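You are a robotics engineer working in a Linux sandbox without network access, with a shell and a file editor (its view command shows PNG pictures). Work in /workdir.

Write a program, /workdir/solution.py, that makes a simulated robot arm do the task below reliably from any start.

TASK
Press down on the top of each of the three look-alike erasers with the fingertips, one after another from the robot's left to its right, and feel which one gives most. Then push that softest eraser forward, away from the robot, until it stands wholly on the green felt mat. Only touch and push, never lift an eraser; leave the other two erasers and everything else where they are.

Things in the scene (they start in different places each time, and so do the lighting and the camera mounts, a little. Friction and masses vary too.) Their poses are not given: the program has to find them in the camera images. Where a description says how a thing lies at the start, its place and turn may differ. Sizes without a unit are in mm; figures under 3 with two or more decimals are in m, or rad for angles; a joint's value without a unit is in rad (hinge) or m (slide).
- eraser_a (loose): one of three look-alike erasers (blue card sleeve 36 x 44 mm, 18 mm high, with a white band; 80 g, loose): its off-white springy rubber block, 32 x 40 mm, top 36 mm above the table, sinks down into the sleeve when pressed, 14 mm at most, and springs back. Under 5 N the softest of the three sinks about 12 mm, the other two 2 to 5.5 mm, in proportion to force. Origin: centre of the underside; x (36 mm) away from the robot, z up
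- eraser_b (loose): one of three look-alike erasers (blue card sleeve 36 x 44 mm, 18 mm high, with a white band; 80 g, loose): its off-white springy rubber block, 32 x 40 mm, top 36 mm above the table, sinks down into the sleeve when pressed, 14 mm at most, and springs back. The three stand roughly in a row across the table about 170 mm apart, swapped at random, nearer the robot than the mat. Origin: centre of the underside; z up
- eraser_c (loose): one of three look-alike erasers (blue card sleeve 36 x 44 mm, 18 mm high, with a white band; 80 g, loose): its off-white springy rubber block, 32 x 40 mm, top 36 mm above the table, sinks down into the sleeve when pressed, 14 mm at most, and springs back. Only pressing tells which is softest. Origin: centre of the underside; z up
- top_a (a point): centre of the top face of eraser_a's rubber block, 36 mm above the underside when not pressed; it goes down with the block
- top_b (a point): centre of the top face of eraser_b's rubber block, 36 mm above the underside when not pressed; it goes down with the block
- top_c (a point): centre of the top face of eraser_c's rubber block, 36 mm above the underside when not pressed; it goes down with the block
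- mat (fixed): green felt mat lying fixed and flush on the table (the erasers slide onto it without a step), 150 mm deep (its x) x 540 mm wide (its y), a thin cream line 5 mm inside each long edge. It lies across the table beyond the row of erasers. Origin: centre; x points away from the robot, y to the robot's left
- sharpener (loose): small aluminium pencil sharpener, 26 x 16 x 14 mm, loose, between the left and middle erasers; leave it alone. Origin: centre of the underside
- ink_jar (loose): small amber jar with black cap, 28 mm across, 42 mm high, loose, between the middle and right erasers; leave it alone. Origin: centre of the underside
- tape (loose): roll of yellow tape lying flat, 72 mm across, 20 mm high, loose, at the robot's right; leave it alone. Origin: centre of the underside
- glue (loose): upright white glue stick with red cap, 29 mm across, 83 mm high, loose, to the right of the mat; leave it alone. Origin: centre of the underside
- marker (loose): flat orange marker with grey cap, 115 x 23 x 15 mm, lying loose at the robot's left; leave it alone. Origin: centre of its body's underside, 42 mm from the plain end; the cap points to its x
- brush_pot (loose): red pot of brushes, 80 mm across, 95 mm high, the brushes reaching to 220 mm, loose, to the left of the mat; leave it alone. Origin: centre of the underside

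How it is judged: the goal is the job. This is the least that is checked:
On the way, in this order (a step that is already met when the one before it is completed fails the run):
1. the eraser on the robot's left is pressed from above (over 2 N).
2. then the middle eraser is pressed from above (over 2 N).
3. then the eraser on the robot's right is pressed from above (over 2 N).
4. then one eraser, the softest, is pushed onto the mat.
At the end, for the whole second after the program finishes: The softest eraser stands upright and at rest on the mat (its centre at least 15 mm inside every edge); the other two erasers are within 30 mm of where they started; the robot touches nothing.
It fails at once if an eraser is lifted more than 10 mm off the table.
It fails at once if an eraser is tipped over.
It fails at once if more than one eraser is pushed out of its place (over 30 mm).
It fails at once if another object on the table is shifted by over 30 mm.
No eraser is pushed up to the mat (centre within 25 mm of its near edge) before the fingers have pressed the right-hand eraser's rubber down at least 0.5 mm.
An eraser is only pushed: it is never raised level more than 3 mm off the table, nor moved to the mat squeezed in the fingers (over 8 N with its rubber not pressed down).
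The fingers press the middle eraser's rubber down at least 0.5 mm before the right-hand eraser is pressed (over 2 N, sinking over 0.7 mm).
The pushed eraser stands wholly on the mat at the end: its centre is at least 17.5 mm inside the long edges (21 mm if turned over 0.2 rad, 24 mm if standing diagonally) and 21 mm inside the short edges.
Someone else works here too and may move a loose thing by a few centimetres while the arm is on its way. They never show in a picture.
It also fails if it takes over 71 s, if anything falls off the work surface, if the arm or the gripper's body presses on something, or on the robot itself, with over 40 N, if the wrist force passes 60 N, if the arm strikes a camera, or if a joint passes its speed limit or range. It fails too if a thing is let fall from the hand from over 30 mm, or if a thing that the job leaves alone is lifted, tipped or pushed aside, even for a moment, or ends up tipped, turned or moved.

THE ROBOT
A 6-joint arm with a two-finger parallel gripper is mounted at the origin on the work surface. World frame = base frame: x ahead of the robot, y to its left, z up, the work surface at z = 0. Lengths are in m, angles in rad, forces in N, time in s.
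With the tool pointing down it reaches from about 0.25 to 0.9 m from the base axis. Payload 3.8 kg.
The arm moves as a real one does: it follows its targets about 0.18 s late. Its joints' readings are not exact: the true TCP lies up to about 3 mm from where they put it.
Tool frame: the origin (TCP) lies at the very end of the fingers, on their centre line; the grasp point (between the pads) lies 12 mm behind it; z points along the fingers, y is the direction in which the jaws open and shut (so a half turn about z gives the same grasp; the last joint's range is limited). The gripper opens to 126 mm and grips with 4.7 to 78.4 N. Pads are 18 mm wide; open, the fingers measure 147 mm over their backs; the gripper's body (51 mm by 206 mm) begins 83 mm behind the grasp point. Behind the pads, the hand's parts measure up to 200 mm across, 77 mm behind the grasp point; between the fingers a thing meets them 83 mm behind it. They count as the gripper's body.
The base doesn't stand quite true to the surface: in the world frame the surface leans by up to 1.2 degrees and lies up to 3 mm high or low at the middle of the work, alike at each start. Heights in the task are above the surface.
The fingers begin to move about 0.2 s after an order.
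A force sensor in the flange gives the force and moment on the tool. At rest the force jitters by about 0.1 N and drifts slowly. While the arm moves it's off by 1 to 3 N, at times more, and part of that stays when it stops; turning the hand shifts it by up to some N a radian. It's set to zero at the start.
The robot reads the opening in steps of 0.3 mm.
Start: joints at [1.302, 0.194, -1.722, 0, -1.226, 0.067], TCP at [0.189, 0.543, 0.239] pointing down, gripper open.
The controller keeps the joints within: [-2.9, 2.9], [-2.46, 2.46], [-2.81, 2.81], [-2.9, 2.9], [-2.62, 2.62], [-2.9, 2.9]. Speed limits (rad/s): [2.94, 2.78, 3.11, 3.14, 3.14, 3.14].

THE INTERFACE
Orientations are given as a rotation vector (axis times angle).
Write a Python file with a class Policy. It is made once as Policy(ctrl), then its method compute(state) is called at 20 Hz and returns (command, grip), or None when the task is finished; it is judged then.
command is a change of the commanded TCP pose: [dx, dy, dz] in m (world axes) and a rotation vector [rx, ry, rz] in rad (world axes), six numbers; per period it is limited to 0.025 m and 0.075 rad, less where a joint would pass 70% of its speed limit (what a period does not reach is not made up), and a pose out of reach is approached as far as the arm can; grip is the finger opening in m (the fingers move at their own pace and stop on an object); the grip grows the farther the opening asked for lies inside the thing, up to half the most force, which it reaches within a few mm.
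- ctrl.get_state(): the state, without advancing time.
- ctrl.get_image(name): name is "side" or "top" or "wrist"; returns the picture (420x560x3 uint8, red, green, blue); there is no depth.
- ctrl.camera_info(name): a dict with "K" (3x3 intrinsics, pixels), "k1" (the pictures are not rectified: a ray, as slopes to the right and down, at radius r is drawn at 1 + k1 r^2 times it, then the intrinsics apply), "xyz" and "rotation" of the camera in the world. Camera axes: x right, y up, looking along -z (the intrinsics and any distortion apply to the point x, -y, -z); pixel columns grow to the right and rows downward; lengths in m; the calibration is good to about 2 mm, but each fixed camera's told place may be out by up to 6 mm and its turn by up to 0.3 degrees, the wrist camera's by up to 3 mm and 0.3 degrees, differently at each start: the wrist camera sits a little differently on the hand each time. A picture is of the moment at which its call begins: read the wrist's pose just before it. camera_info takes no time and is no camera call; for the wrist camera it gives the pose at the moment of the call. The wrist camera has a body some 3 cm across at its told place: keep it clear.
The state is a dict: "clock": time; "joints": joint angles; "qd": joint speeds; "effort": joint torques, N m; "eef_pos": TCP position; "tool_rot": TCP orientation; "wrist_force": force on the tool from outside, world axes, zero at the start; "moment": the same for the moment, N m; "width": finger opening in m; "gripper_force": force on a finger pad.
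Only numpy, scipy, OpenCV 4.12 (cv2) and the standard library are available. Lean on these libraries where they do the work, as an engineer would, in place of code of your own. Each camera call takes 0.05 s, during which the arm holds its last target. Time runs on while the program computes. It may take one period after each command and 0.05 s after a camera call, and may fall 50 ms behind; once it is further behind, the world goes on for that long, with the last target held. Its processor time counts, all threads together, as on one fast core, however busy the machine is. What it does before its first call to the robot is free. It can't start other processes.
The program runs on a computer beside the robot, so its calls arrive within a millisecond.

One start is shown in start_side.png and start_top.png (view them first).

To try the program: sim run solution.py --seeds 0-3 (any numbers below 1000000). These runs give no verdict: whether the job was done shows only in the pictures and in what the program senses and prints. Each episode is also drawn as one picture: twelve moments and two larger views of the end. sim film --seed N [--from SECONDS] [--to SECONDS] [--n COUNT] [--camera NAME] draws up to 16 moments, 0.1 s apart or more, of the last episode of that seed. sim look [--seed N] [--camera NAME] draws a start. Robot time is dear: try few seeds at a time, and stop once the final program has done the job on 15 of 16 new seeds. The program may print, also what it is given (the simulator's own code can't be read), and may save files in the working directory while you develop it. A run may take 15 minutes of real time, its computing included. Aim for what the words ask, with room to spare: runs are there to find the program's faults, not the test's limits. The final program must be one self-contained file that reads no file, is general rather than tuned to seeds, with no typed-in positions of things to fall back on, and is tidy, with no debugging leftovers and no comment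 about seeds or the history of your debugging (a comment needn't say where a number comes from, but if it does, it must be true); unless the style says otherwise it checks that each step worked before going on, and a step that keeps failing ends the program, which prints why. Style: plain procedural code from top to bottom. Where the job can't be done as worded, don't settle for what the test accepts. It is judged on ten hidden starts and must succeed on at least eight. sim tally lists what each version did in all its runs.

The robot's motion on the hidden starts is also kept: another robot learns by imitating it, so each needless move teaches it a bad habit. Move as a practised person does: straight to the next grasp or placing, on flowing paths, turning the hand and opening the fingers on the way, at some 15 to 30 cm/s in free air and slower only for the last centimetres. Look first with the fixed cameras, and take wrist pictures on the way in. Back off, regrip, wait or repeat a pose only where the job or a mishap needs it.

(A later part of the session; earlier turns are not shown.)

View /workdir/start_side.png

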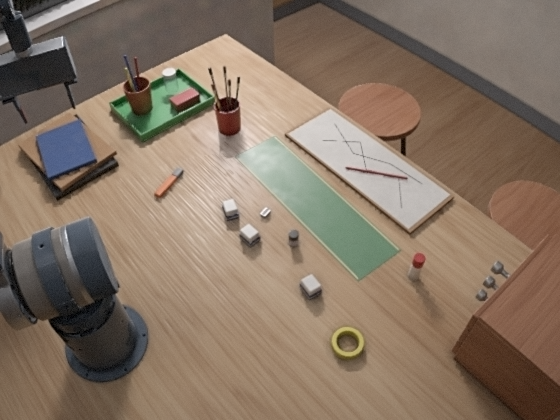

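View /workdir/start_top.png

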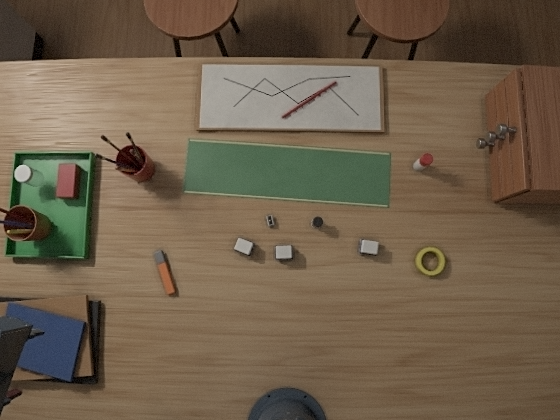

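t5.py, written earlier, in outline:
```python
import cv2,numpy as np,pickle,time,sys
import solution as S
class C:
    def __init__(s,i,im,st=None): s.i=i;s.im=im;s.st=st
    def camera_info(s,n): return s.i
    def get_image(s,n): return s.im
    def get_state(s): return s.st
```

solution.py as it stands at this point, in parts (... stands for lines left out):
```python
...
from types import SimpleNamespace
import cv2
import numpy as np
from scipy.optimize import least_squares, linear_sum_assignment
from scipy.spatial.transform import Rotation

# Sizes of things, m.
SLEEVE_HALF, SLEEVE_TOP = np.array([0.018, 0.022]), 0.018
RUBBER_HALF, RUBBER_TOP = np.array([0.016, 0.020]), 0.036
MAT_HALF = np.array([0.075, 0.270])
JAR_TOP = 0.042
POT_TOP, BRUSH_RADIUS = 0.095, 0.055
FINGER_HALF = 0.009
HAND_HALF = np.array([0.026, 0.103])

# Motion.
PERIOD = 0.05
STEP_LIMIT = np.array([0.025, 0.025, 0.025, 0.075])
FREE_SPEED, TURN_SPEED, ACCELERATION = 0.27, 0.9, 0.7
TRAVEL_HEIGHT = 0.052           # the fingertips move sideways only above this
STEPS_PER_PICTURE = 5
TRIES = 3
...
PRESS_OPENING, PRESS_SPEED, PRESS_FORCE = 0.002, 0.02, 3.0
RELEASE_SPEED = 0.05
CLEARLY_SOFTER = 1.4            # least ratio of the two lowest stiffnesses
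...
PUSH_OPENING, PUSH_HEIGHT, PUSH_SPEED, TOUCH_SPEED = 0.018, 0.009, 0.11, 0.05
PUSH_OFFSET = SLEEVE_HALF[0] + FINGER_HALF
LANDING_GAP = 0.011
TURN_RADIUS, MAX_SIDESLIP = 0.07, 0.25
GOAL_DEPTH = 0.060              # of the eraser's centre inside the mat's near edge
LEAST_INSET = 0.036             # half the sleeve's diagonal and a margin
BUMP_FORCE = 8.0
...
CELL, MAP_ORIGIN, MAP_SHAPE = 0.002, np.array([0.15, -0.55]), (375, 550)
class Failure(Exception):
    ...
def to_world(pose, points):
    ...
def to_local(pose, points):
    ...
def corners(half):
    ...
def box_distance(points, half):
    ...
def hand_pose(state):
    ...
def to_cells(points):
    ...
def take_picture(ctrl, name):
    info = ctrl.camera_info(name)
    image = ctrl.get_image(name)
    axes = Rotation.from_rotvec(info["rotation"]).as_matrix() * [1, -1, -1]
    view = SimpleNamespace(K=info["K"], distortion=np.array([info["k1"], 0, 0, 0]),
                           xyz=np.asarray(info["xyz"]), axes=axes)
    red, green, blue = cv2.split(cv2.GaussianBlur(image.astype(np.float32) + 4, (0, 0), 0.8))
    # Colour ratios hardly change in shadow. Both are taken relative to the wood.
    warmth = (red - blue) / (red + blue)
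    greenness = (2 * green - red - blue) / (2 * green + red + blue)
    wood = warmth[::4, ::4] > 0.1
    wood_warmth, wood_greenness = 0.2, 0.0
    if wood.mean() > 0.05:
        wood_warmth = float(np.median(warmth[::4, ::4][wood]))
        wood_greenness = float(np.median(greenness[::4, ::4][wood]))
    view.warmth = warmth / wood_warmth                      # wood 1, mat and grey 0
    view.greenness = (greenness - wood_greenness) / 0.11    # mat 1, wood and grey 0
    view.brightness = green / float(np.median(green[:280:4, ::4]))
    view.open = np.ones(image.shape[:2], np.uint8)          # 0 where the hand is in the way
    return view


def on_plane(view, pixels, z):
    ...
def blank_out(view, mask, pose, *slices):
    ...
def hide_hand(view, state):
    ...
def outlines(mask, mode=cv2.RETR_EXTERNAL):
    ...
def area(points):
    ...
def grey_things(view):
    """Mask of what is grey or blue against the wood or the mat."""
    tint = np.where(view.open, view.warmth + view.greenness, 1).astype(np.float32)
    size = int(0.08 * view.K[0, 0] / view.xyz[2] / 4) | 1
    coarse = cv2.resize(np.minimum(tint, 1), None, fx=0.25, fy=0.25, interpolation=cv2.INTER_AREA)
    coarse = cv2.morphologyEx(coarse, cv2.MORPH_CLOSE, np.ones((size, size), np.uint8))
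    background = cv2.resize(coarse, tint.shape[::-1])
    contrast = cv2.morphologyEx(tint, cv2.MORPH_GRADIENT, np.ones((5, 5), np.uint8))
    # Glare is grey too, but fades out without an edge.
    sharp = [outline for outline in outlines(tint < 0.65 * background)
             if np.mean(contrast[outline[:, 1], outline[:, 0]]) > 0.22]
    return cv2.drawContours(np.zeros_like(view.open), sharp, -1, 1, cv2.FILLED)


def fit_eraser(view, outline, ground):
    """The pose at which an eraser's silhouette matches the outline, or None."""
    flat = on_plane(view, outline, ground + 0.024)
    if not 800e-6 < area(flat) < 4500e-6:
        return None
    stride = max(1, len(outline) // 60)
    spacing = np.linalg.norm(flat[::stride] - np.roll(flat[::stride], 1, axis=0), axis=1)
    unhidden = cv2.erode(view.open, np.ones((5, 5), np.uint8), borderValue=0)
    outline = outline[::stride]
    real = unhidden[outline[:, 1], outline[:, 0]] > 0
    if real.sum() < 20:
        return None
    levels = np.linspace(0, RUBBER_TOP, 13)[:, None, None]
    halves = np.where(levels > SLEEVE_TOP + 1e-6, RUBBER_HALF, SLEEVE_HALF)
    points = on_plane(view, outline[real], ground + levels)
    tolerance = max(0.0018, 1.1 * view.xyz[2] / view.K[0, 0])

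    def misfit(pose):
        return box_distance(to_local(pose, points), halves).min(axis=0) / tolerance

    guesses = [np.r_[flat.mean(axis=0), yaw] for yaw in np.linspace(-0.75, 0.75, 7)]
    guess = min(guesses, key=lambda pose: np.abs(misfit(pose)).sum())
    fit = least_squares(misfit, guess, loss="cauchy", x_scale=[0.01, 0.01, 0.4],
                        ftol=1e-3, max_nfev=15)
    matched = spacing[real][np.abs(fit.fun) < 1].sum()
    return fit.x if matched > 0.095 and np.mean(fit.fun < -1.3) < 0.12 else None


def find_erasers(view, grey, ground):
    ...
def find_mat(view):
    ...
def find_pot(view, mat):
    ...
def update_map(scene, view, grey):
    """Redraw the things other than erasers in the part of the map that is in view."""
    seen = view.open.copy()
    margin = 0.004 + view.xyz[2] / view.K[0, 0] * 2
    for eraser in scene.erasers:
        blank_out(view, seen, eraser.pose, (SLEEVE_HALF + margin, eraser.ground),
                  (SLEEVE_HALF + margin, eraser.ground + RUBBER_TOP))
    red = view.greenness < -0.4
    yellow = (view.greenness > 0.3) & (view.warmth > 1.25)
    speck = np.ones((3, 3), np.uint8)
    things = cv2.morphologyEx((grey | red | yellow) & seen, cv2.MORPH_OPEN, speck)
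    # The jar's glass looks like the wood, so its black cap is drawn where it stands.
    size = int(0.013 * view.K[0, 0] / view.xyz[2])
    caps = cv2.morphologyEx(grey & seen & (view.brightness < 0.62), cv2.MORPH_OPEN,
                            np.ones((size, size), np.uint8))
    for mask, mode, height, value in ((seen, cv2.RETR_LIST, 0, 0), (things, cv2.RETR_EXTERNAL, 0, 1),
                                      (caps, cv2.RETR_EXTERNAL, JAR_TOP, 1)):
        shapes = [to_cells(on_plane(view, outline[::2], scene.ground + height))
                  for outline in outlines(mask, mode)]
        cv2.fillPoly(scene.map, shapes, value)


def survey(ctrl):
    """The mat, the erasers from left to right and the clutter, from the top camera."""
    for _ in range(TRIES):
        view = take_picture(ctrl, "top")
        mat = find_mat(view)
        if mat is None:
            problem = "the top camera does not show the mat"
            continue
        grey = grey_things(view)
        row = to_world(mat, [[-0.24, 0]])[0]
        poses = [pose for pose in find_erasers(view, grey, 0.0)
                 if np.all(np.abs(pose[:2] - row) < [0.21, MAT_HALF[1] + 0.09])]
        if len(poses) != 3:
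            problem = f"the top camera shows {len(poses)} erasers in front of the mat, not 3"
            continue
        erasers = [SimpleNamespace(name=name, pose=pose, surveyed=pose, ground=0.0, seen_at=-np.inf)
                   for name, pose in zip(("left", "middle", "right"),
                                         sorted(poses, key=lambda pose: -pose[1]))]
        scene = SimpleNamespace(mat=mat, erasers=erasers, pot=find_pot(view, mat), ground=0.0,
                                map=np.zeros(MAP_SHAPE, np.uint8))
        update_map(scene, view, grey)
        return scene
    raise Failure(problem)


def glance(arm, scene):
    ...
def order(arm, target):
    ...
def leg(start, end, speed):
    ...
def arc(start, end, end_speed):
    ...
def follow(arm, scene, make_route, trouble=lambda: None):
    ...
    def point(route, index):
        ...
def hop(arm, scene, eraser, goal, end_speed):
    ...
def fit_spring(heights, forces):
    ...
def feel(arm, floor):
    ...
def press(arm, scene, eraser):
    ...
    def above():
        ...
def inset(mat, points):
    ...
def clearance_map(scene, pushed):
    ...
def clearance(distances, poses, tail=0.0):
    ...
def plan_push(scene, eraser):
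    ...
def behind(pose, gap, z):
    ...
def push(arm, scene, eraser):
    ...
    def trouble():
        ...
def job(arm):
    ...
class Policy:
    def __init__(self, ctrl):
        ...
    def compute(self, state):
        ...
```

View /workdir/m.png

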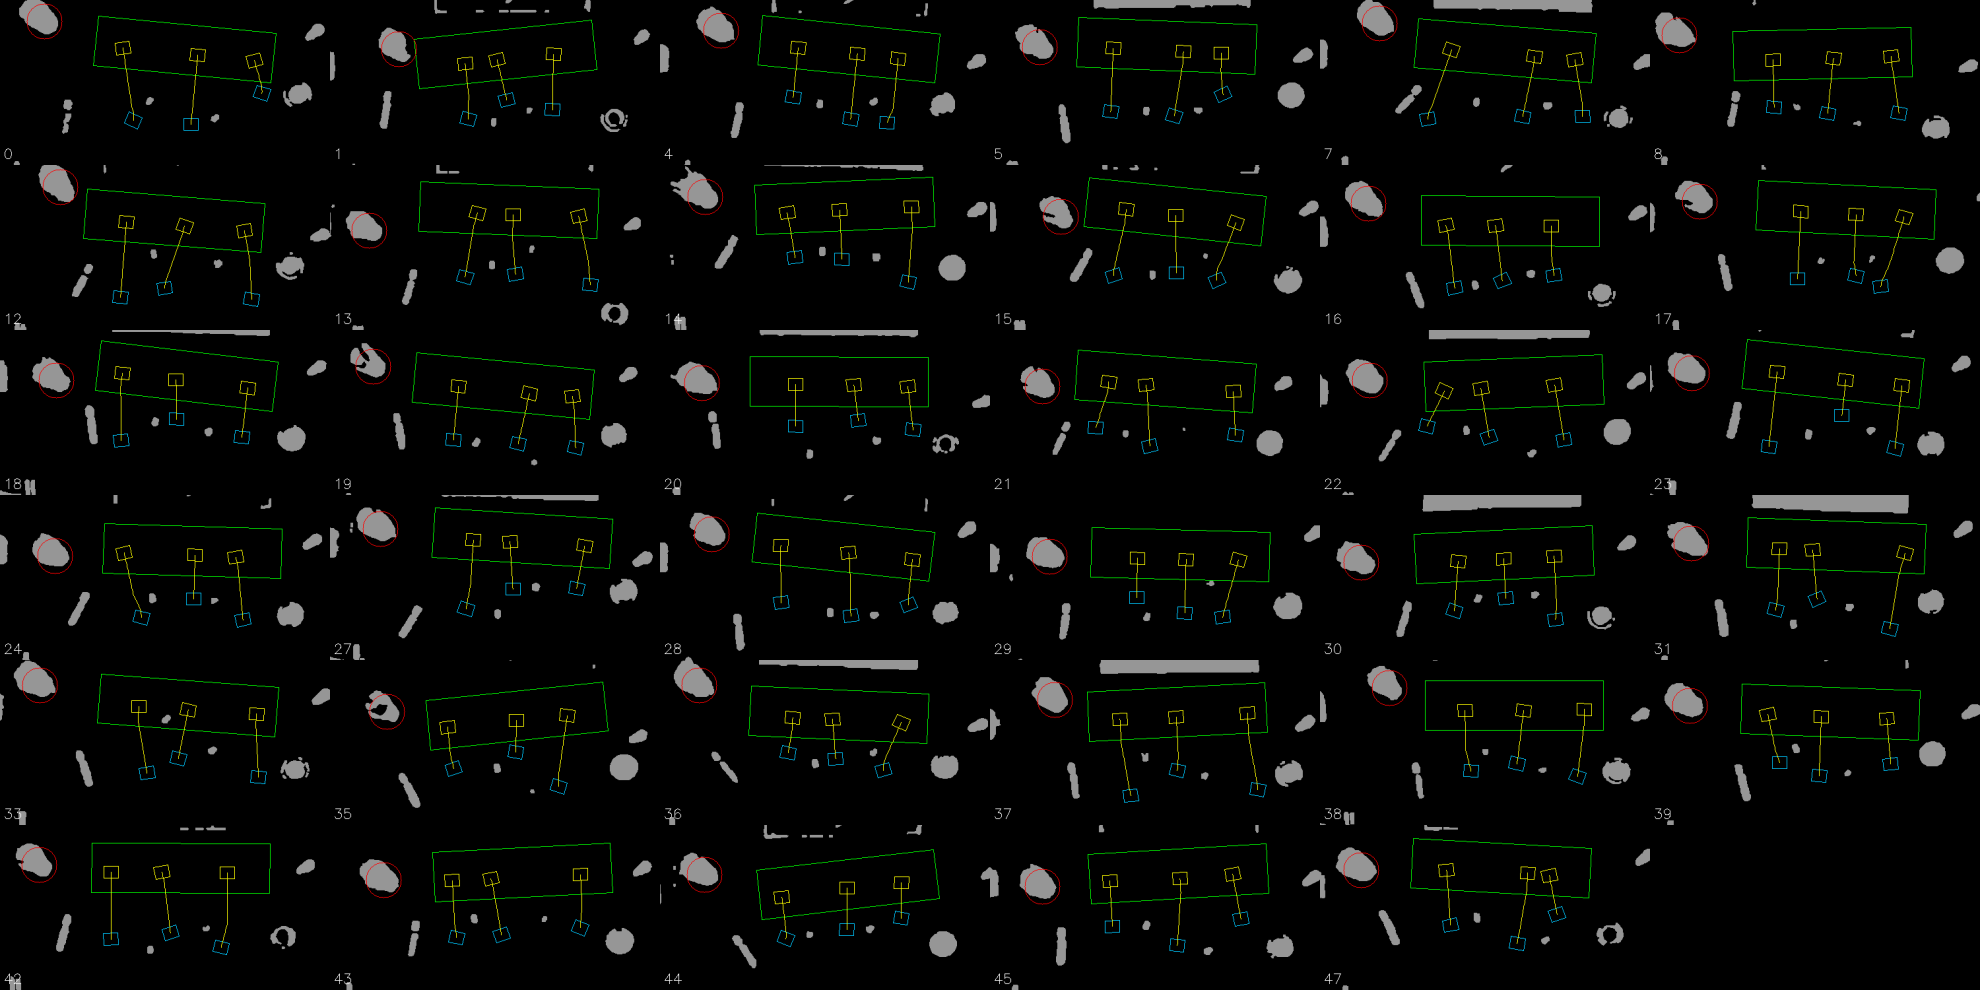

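```bash
cd /workdir; cat > t6.py <<'E'
from t5 import *
import scipy.optimize as so
orig=S.least_squares
def ls(*a,**k):
    f=orig(*a,**k); print('   ',f.x.round(3),'med %.2f in %.2f inside %.2f n%d'%(np.median(f.fun),np.mean(abs(f.fun)<1),np.mean(f.fun<-1.3),f.nfev)); return f
S.least_squares=ls
out=[]
for i in (25,9,34,41,29,24):
    im=cv2.imread(f'tops/{i}.png')[...,::-1].copy()
    v=S.take_picture(C(info,im),'top'); g=S.grey_things(v); print(i)
    print(len(S.find_erasers(v,g,0)))
    b=cv2.resize(im[185:285,130:440,::-1],None,fx=5,fy=5,interpolation=cv2.INTER_CUBIC)
    G=cv2.resize(g[185:285,130:440],None,fx=5,fy=5,interpolation=cv2.INTER_NEAREST)
    cv2.drawContours(b,cv2.findContours(G,0,1)[0],-1,(0,0,255)); out.append(b[50:400])
cv2.imwrite('m.png',np.vstack(out))
log,pics=pickle.load(open('d/p1.pkl','rb'))
for p in [p for p in pics if p[0]=='wrist'][5::4]:
    v=S.take_picture(C(p[3],p[4]),'w'); S.hide_hand(v,p[2]); g=S.grey_things(v); print(p[1],p[2]['clock']); print(len(S.find_erasers(v,g,0.002)))
E
python3 t6.py
```

View /workdir/m.png

```text
25
    [ 0.461 -0.179  0.443] med -0.70 in 0.68 inside 0.13 n6
    [0.479 0.026 0.262] med -0.93 in 0.59 inside 0.16 n10
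    [ 0.5    0.141 -0.301] med -0.89 in 0.60 inside 0.28 n6
    [ 0.507  0.687 -0.588] med -1.77 in 0.24 inside 0.54 n5
    [ 0.631  0.678 -0.628] med -0.16 in 0.63 inside 0.33 n15
    [ 0.641 -0.374  0.621] med -2.68 in 0.36 inside 0.64 n9
    [0.618 0.564 0.587] med 3.39 in 0.15 inside 0.15 n7
    [1.106 0.028 0.754] med 8.09 in 0.09 inside 0.20 n3
    [ 1.126 -0.573  0.579] med 9.75 in 0.09 inside 0.17 n7
0
9
    [0.072 0.698 0.658] med -0.65 in 0.47 inside 0.38 n7
    [ 0.252  0.453 -0.992] med 1.91 in 0.14 inside 0.28 n4
    [ 0.382 -0.215 -0.079] med -0.39 in 0.90 inside 0.03 n8
    [ 0.465 -0.041 -0.215] med -0.80 in 0.67 inside 0.18 n6
    [0.492 0.187 0.293] med -0.77 in 0.65 inside 0.23 n8
    [ 0.499  0.684 -0.061] med 1.37 in 0.45 inside 0.00 n8
    [ 0.607 -0.389  0.802] med -1.15 in 0.45 inside 0.45 n8
    [ 0.613  0.684 -0.678] med -0.29 in 0.51 inside 0.31 n9
2
34
    [ 0.264  0.468 -0.758] med 1.80 in 0.12 inside 0.30 n8
    [ 0.421  0.18  -0.07 ] med -0.75 in 0.71 inside 0.23 n6
    [0.435 0.001 0.131] med -0.61 in 0.87 inside 0.02 n11
    [ 0.511 -0.208  0.513] med -0.76 in 0.65 inside 0.17 n4
    [ 0.517  0.694 -0.495] med -0.72 in 0.45 inside 0.38 n7
    [ 0.587 -0.406  0.562] med -0.88 in 0.55 inside 0.45 n15
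    [0.624 0.563 0.535] med 3.08 in 0.17 inside 0.13 n7
    [ 0.646  0.681 -0.683] med -0.42 in 0.63 inside 0.28 n8
    [ 0.731 -0.575  1.043] med 0.09 in 0.38 inside 0.22 n8
1
41
    [ 0.269  0.48  -0.749] med 1.55 in 0.14 inside 0.34 n6
    [ 0.453  0.584 -0.303] med 0.84 in 0.21 inside 0.28 n8
    [0.459 0.21  0.084] med -0.59 in 0.66 inside 0.21 n12
    [ 0.489 -0.024  0.239] med -0.65 in 0.80 inside 0.09 n4
    [ 0.5   -0.152  0.059] med -0.69 in 0.69 inside 0.22 n6
    [ 0.533  0.692 -0.125] med 0.23 in 0.62 inside 0.12 n8
    [0.632 0.58  0.314] med 4.29 in 0.21 inside 0.05 n6
    [ 0.652  0.702 -0.784] med -0.46 in 0.60 inside 0.31 n6
    [ 0.705 -0.43   0.863] med -0.69 in 0.58 inside 0.24 n5
    [ 0.771 -0.567  1.166] med -0.07 in 0.22 inside 0.33 n11
1
29
    [0.07  0.686 0.778] med 1.14 in 0.22 inside 0.24 n7
    [ 0.238  0.442 -0.703] med 2.09 in 0.12 inside 0.31 n5
    [ 0.424  0.635 -0.088] med -0.94 in 0.51 inside 0.44 n5
    [ 0.429 -0.157  0.104] med -0.41 in 0.95 inside 0.00 n11
    [ 0.441 -0.041 -0.048] med -0.35 in 0.96 inside 0.00 n5
    [0.487 0.105 0.003] med -0.36 in 0.77 inside 0.09 n4
    [ 0.616  0.669 -0.715] med -0.16 in 0.61 inside 0.30 n6
    [0.604 0.552 0.189] med 3.92 in 0.30 inside 0.02 n7
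    [ 0.679 -0.423  0.51 ] med -0.51 in 0.61 inside 0.27 n9
    [ 0.774 -0.592  1.149] med 0.49 in 0.23 inside 0.32 n8
3
24
    [0.111 0.69  0.815] med -0.50 in 0.26 inside 0.42 n6
    [ 0.261  0.456 -0.757] med 2.31 in 0.12 inside 0.29 n4
    [ 0.42  -0.187  0.201] med -0.28 in 0.98 inside 0.00 n5
    [ 0.427  0.121 -0.263] med -0.44 in 0.98 inside 0.00 n4
    [ 0.485 -0.038 -0.011] med -0.42 in 0.82 inside 0.07 n8
    [0.533 0.68  0.025] med 2.65 in 0.28 inside 0.03 n5
    [0.613 0.551 0.316] med 1.65 in 0.32 inside 0.07 n11
    [ 0.648  0.669 -0.753] med -0.15 in 0.62 inside 0.28 n10
    [ 0.651 -0.391  0.977] med -0.65 in 0.63 inside 0.31 n7
    [0.625 0.411 0.877] med 2.91 in 0.22 inside 0.10 n9
    [ 0.736 -0.587  0.895] med 0.43 in 0.24 inside 0.30 n7
    [ 1.013  0.672 -0.597] med -0.93 in 0.31 inside 0.44 n12
4
go0 2.1
    [0.408 0.215 0.308] med 0.19 in 1.00 inside 0.00 n8
    [ 0.239  0.485 -0.596] med 4.71 in 0.06 inside 0.32 n10
1
down0 3.3
    [0.407 0.213 0.301] med 0.17 in 1.00 inside 0.00 n7
    [ 0.474 -0.031  0.018] med 0.07 in 1.00 inside 0.00 n9
2
go1 6.95
    [0.404 0.211 0.288] med 0.13 in 1.00 inside 0.00 n7
    [ 0.474 -0.031  0.016] med 0.12 in 0.98 inside 0.00 n15
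2
down1 8.2
    [0.402 0.21  0.262] med -0.34 in 0.61 inside 0.39 n10
    [ 0.434 -0.188 -0.242] med -0.07 in 1.00 inside 0.00 n8
    [ 0.477 -0.101 -0.685] med -1.29 in 0.45 inside 0.50 n10
    [ 0.471 -0.031  0.017] med 0.03 in 1.00 inside 0.00 n7
2
hold1 10.6
0
go2 12.65
    [ 0.432 -0.187 -0.224] med 0.05 in 1.00 inside 0.00 n10
    [ 0.465 -0.03  -0.015] med 0.04 in 0.97 inside 0.00 n8
1
down2 13.45
    [ 0.465 -0.029 -0.004] med -0.06 in 0.78 inside 0.22 n6
0
behind 16.55
    [ 0.431 -0.185 -0.269] med 0.22 in 1.00 inside 0.00 n8
    [ 0.465 -0.03  -0.012] med 0.03 in 0.99 inside 0.01 n5
2
behind 17.55
    [ 0.433 -0.187 -0.257] med 0.03 in 1.00 inside 0.00 n8
    [ 0.467 -0.03  -0.01 ] med 0.22 in 1.00 inside 0.00 n6
    [ 0.484 -0.105 -0.223] med -1.81 in 0.45 inside 0.52 n10
2
behind 18.55
    [ 0.433 -0.188 -0.262] med 0.06 in 0.92 inside 0.06 n5
    [ 0.467 -0.031 -0.007] med 0.13 in 1.00 inside 0.00 n6
    [ 0.484 -0.107 -0.305] med -1.67 in 0.45 inside 0.52 n8
2
push 19.85
    [ 0.474 -0.103 -0.529] med -2.60 in 0.32 inside 0.58 n9
    [ 0.486 -0.03   0.017] med 0.03 in 1.00 inside 0.00 n9
1
push 21.05
    [ 0.58  -0.028  0.02 ] med 0.24 in 1.00 inside 0.00 n8
1
push 22.25
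    [ 0.649 -0.026  0.019] med 0.26 in 1.00 inside 0.00 n11
1
off 23.45
    [ 0.653 -0.026  0.015] med 0.46 in 1.00 inside 0.00 n4
1
```

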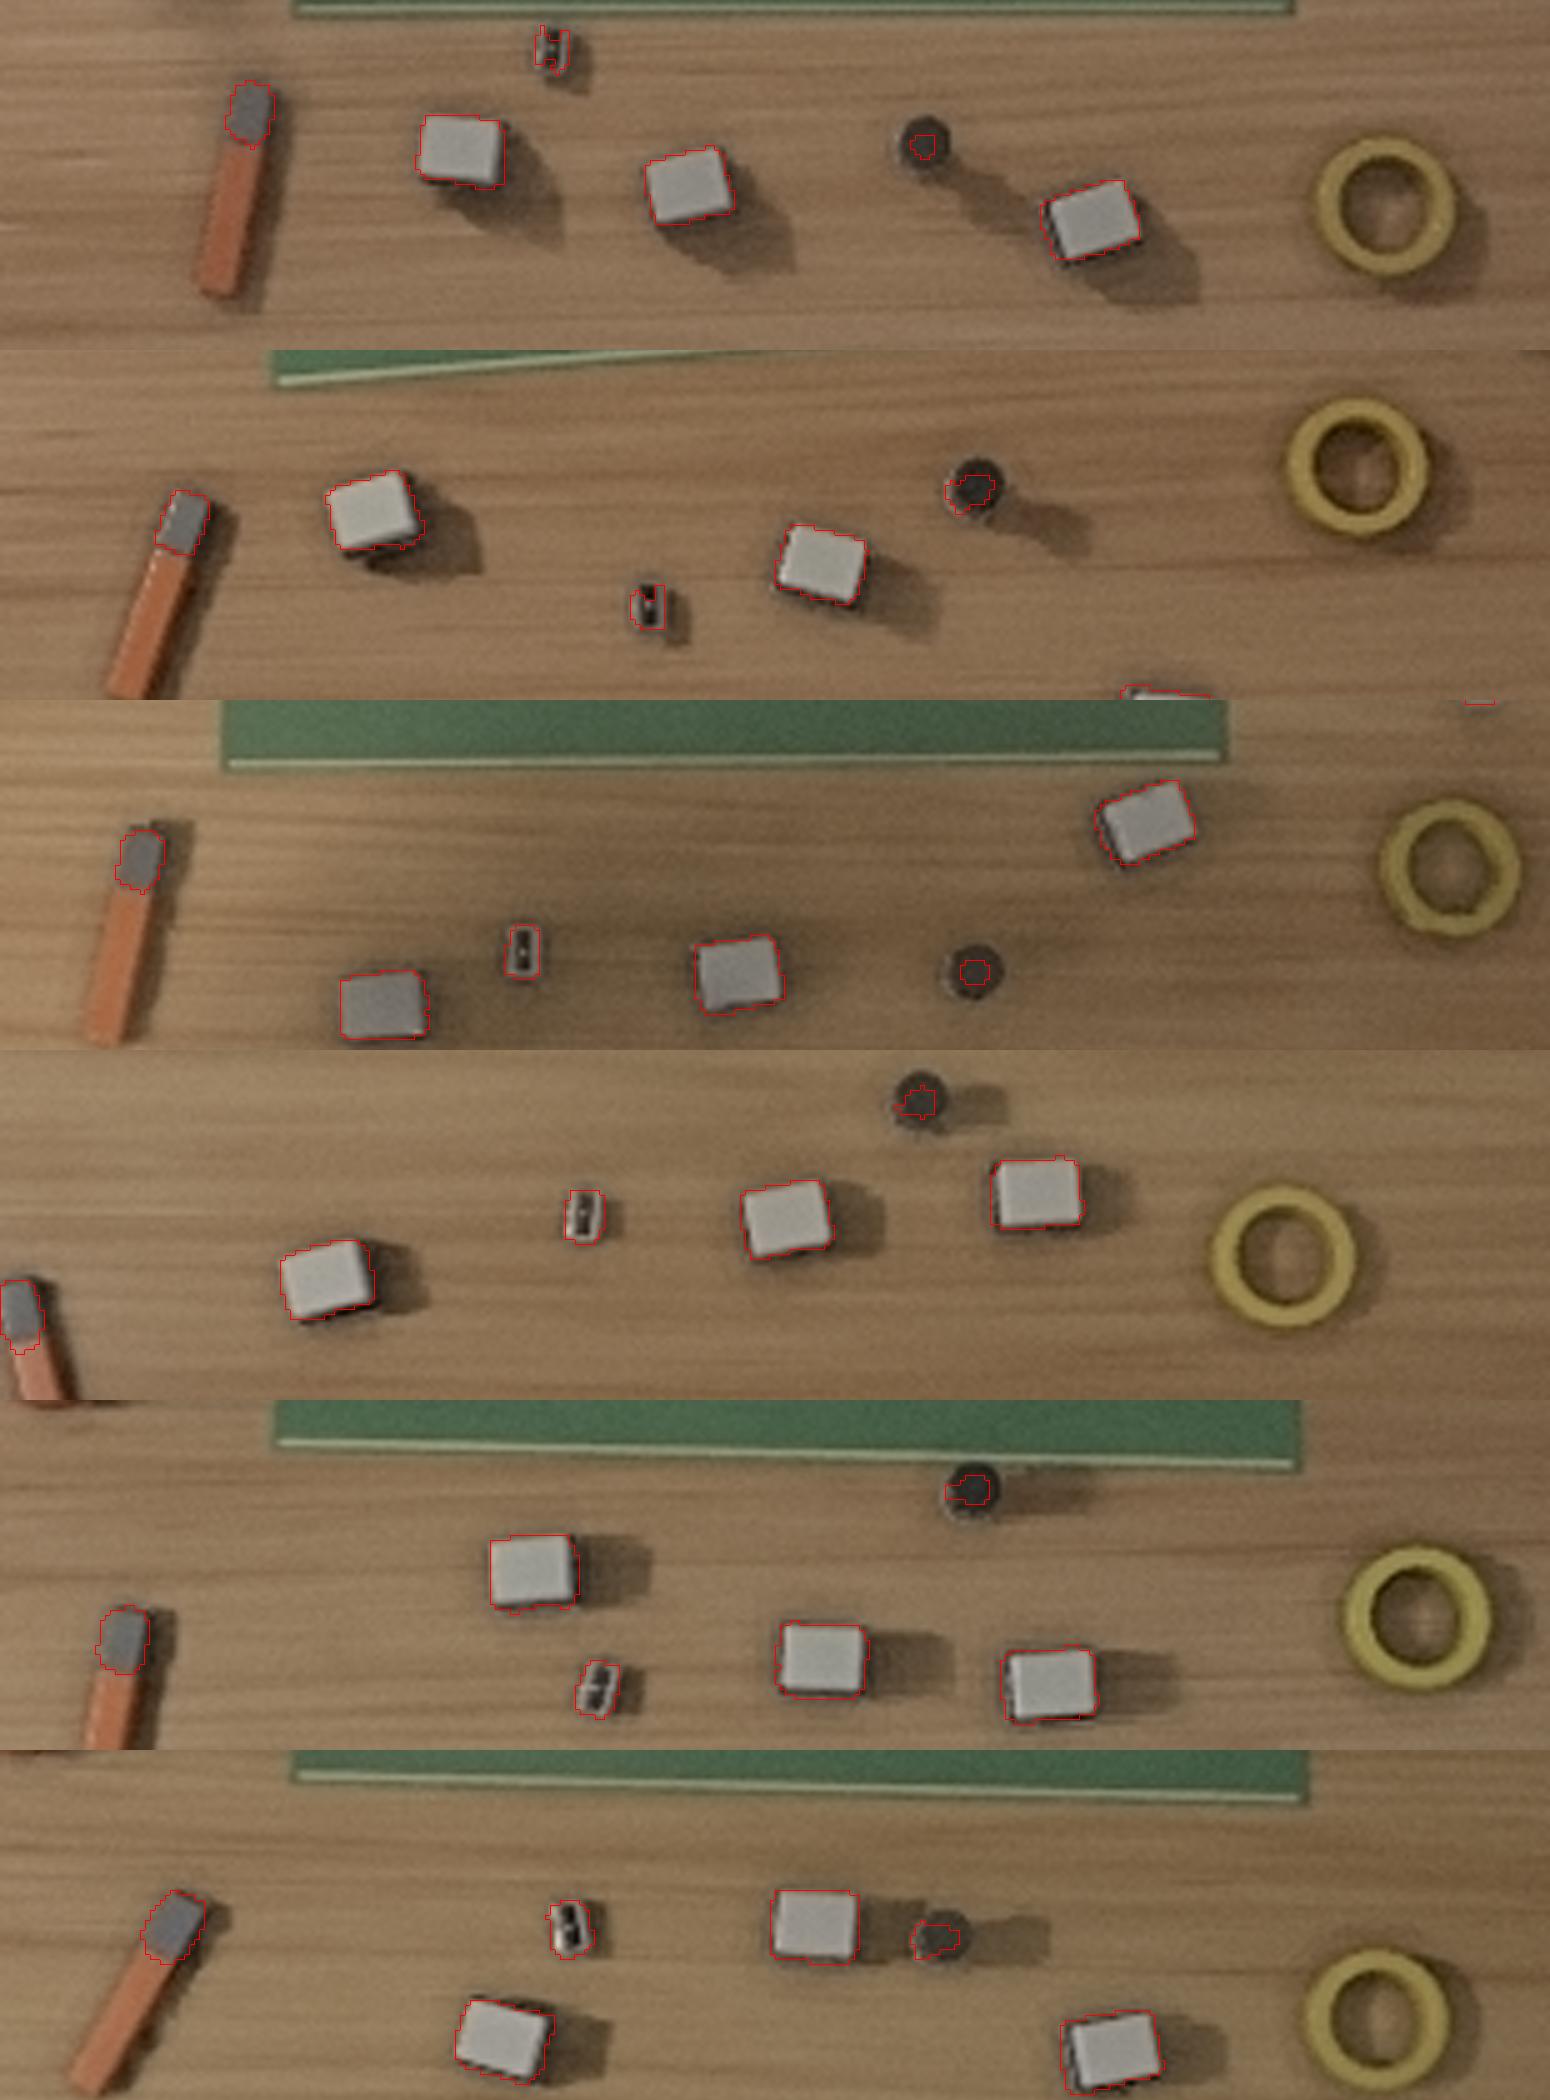

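```bash
cd /workdir; python3 - <<'E'
s=open('solution.py').read()
s=s.replace("""    tolerance = max(0.0018, 1.1 * view.xyz[2] / view.K[0, 0])

    def misfit(pose):
        return box_distance(to_local(pose, points), halves).min(axis=0) / tolerance
""","""    tolerance = 0.001 + 0.9 * view.pixel
    halves = halves - 0.8 * (view.pixel - 0.0008)       # coarse pixels lose the dark sleeve

    def misfit(pose):
        return box_distance(to_local(pose, points), halves).min(axis=0) / tolerance
""")
s=s.replace("""                           xyz=np.asarray(info["xyz"]), axes=axes)
""","""                           xyz=np.asarray(info["xyz"]), axes=axes)
    view.pixel = view.xyz[2] / view.K[0, 0]                 # its size on the table
""")
s=s.replace("int(0.08 * view.K[0, 0] / view.xyz[2] / 4)","int(0.08 / view.pixel / 4)")
a=s.index("    margin = 0.004 + view"); b=s.index("def survey")
s=s[:a]+'''    around = SLEEVE_HALF + 0.003 + 2 * view.pixel
    for eraser in scene.erasers:
        blank_out(view, seen, eraser.pose, (around, scene.ground), (around, scene.ground + RUBBER_TOP))
    red = view.greenness < -0.4
    yellow = (view.greenness > 0.25) & (view.warmth > 1.15)
    speck = np.ones((3, 3), np.uint8)
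    things = cv2.dilate(cv2.morphologyEx((grey | red | yellow) & seen, cv2.MORPH_OPEN, speck), speck)
    for shapes, value in ((outlines(seen, cv2.RETR_LIST), 0), (outlines(things), 1)):
        cv2.fillPoly(scene.map, [to_cells(on_plane(view, shape[::2], scene.ground)) for shape in shapes],
                     value)
    # The jar's glass looks like the wood, so the jar is drawn beneath its black cap.
    size = int(0.011 / view.pixel)
    caps = cv2.morphologyEx(grey & seen & (view.brightness < 0.6), cv2.MORPH_OPEN,
                            np.ones((size, size), np.uint8))
    for cap in outlines(caps):
        centre = on_plane(view, cap, scene.ground + JAR_TOP).mean(axis=0)
        cv2.circle(scene.map, to_cells(centre).tolist(), round(JAR_RADIUS / CELL), 1, cv2.FILLED)


'''+s[b:]
s=s.replace("JAR_TOP = 0.042","JAR_TOP, JAR_RADIUS = 0.042, 0.014")
open('solution.py','w').write(s)
E
python3 t5.py | cut -c1-80
cat > t7.py <<'E'
from t5 import *
from types import SimpleNamespace as N
log,pics=pickle.load(open('d/p1.pkl','rb'))
sc=S.survey(C(pics[0][3],pics[0][4])); out=[]; T=[]
for k,p in enumerate([p for p in pics if p[0]=='wrist']):
    t=time.time(); S.glance(N(ctrl=C(p[3],p[4],p[2])),sc); T.append(time.time()-t)
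    if k%3==0: 
        m=draw(sc)[50:300,80:460]; cv2.putText(m,str(k),(5,240),0,.7,(255,255,255)); out.append(m)
    print(k,p[1],[ (e.pose*1000).round().astype(int).tolist() if e.seen_at==p[2]['clock'] else None for e in sc.erasers])
print(np.mean(T),max(T))
cv2.imwrite('m2.png',np.vstack([np.hstack(out[k:k+5]) for k in range(0,20,5)]))
E
python3 t7.py
```

View /workdir/m.png

View /workdir/m2.png

```text
0 0.038 0.011 [(14, 39, 60), (33, 36, 62), (35, 35, 56)] [0.73320863 0.41334154]
1 0.046 0.011 [(44, 44, 60), (21, 18, 63), (32, 32, 60)] [0.64928421 0.33960684]
2 0.036 0.011 [(28, 26, 60), (30, 29, 60), (60, 60, 61)] [0.70905745 0.43801882]
3 0.069 0.011 [(30, 30, 60), (40, 40, 64), (37, 48, 62)] [0.7427743  0.39937251]
4 0.047 0.012 [(49, 49, 62), (27, 43, 63), (19, 27, 62)] [0.705192   0.36453587]
5 0.036 0.012 [(74, 74, 61), (30, 32, 60), (49, 49, 60)] [0.65617963 0.3971182 ]
6 0.046 0.012 [(89, 87, 58), (25, 26, 63), (78, 81, 60)] [0.64237785 0.41840774]
7 0.038 0.012 [(23, 39, 64), (34, 39, 60), (40, 40, 62)] [0.72833919 0.3675138 ]
8 0.037 0.013 [(32, 32, 60), (58, 59, 61), (51, 52, 61)] [0.69145308 0.4599822 ]
9 0.032 0.012 [(60, 60, 57), (38, 41, 60), (36, 101, 60)] [0.70814974 0.34125845
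10 0.039 0.013 [(30, 27, 63), (22, 24, 60), (30, 20, 60)] [0.67833698 0.4136475 
11 0.037 0.010 [(32, 32, 61), (38, 38, 64), (17, 16, 55)] [0.65346698 0.32234904
12 0.034 0.013 [(56, 82, 65), (26, 72, 60), (54, 81, 55)] [0.73181903 0.3652504 
13 0.059 0.013 [(40, 46, 62), (28, 36, 61), (31, 26, 57)] [0.60053423 0.42930474
14 0.044 0.012 [(49, 51, 62), (26, 26, 62), (62, 66, 62)] [0.70273828 0.4120307 
15 0.046 0.014 [(45, 52, 60), (40, 40, 60), (14, 52, 60)] [0.64272096 0.33398231
16 0.041 0.013 [(25, 26, 61), (45, 45, 60), (31, 32, 60)] [0.6825526  0.40225433
17 0.042 0.014 [(34, 47, 63), (15, 27, 62), (21, 31, 61)] [0.68719722 0.39773609
18 0.056 0.011 [(46, 46, 60), (30, 30, 61), (63, 64, 61)] [0.64544498 0.37825338
19 0.042 0.013 [(32, 34, 60), (27, 25, 60), (48, 50, 58)] [0.68786403 0.41818867
20 0.041 0.010 [(36, 25, 65), (22, 17, 64), (39, 38, 60)] [0.63754831 0.42254429
21 0.039 0.012 [(52, 52, 64), (38, 41, 60), (41, 41, 60)] [0.62707707 0.38955937
22 0.041 0.011 [(46, 44, 58), (28, 30, 63), (64, 64, 64)] [0.64561966 0.39760525
23 0.039 0.012 [(71, 80, 62), (52, 52, 60), (38, 38, 58)] [0.66855873 0.42245717
24 0.051 0.013 [(4, 28, 59), (28, 29, 63), (42, 57, 60)] [0.61423428 0.38115482]
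25 0.038 0.013 [(18, 33, 62), (27, 61, 60), (42, 49, 60)] [0.68934438 0.3631485 
26 0.045 0.012 [(52, 52, 63), (47, 49, 62), (27, 28, 60)] [0.66130106 0.41944735
27 0.047 0.013 [(61, 61, 60), (29, 21, 61), (75, 75, 63)] [0.69535139 0.39681415
28 0.050 0.014 [(100, 102, 60), (26, 26, 60), (34, 30, 57)] [0.68060656 0.391629
29 there is no room for the fingers behind the left eraser
29 0.043 0.009 [(40, 71, 60), (27, 66, 62)] [0.61138546 0.36733788]
30 0.042 0.014 [(31, 35, 61), (47, 47, 64), (26, 51, 63)] [0.59395794 0.42340143
31 0.051 0.014 [(25, 28, 60), (50, 46, 60), (42, 75, 60)] [0.65137027 0.42344836
32 0.046 0.012 [(54, 51, 64), (54, 54, 60), (25, 32, 58)] [0.66027928 0.39398244
33 0.046 0.013 [(46, 52, 60), (26, 38, 60), (42, 42, 61)] [0.721595   0.42840556
34 0.036 0.011 [(36, 38, 65), (74, 76, 61), (74, 77, 61)] [0.66684932 0.3837208 
35 0.038 0.013 [(90, 89, 57), (18, 15, 62), (40, 39, 60)] [0.64183843 0.37619998
36 there is no clear way to the mat for the right eraser
36 0.038 0.011 [(49, 50, 60), (28, 29, 60)] [0.72205225 0.42932349]
37 0.046 0.013 [(29, 85, 62), (47, 47, 60), (26, 30, 56)] [0.67844235 0.35211599
38 0.034 0.014 [(23, 32, 60), (43, 45, 60), (45, 46, 58)] [0.71332957 0.33791838
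39 0.041 0.013 [(19, 21, 60), (38, 50, 60), (60, 62, 61)] [0.66098594 0.42854211
40 0.044 0.013 [(46, 51, 59), (42, 42, 62), (30, 31, 63)] [0.62702013 0.40230092
41 0.038 0.012 [(94, 100, 58), (43, 47, 64), (25, 28, 62)] [0.68713642 0.4145673
42 0.039 0.013 [(84, 84, 58), (38, 37, 60), (21, 23, 63)] [0.67824765 0.42972357
43 0.033 0.013 [(23, 35, 55), (38, 50, 62), (58, 58, 60)] [0.63106274 0.38629662
44 0.065 0.010 [(34, 34, 60), (34, 34, 64), (53, 50, 62)] [0.64830215 0.41483382
45 0.039 0.012 [(68, 68, 60), (58, 58, 60), (61, 55, 64)] [0.61102454 0.38933477
46 0.044 0.013 [(30, 19, 64), (36, 36, 65), (86, 99, 60)] [0.68179261 0.38692691
47 0.047 0.013 [(46, 50, 60), (46, 46, 65), (28, 21, 60)] [0.66224205 0.42419872
0 go0 [None, None, None]
1 go0 [None, None, None]
2 go0 [None, None, None]
3 go0 [[409, 215, 262], None, None]
4 go0 [[408, 214, 292], None, None]
5 go0 [[408, 214, 317], None, None]
6 go0 [[408, 214, 310], None, None]
7 go0 [[407, 213, 314], [474, -32, 17], None]
8 down0 [[407, 213, 291], [474, -32, 17], None]
9 down0 [[407, 213, 304], [474, -32, 10], None]
10 down0 [[407, 213, 299], None, None]
11 down0 [[407, 213, 294], None, None]
12 hold0 [None, None, None]
13 go1 [[403, 211, 288], None, None]
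14 go1 [[403, 211, 280], [474, -32, 45], None]
15 go1 [None, [473, -31, 41], [435, -190, -257]]
16 go1 [None, [471, -31, 15], [434, -189, -237]]
17 down1 [None, [471, -31, 16], [434, -189, -236]]
18 down1 [None, [471, -31, 5], [434, -189, -244]]
19 down1 [None, [470, -31, 24], [433, -189, -227]]
20 down1 [None, [470, -31, 21], [433, -190, -233]]
21 hold1 [None, None, None]
22 go2 [None, [465, -30, -21], [433, -189, -219]]
23 go2 [None, [465, -30, 0], [433, -189, -233]]
24 go2 [None, [465, -29, 3], [433, -187, -243]]
25 go2 [None, [464, -28, -31], None]
26 down2 [None, [464, -28, -5], None]
27 down2 [None, None, None]
28 down2 [None, None, None]
29 down2 [None, None, None]
30 hold2 [None, None, None]
31 behind [None, None, None]
32 behind [None, None, None]
33 behind [None, [465, -29, -16], [430, -186, -272]]
34 behind [None, [466, -29, -20], [431, -186, -275]]
35 behind [None, [466, -30, -7], [432, -187, -274]]
36 behind [None, [467, -31, -3], [433, -188, -261]]
37 behind [None, [467, -30, -9], [433, -188, -252]]
38 behind [None, [467, -30, 4], [433, -188, -263]]
39 behind [None, [467, -30, -7], [433, -189, -261]]
40 behind [None, [467, -31, -8], [433, -189, -267]]
41 behind [None, [467, -31, -6], [433, -189, -259]]
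42 push [None, [467, -31, -6], [433, -190, -262]]
43 push [None, [467, -31, -14], None]
44 push [None, [469, -30, 21], None]
45 push [None, [486, -30, 17], None]
46 push [None, [507, -30, 24], None]
47 push [None, [530, -29, 18], None]
48 push [None, [555, -28, 31], None]
49 push [None, [580, -28, 23], None]
50 push [None, [603, -27, 20], None]
51 push [None, [623, -27, 19], None]
52 push [None, [638, -26, 20], None]
53 push [None, [648, -26, 19], None]
54 off [None, [651, -26, 34], None]
55 off [None, [652, -26, 24], None]
56 off [None, [652, -26, 20], None]
57 off [None, [652, -26, 14], None]
0.016198565220010692 0.027362823486328125
```

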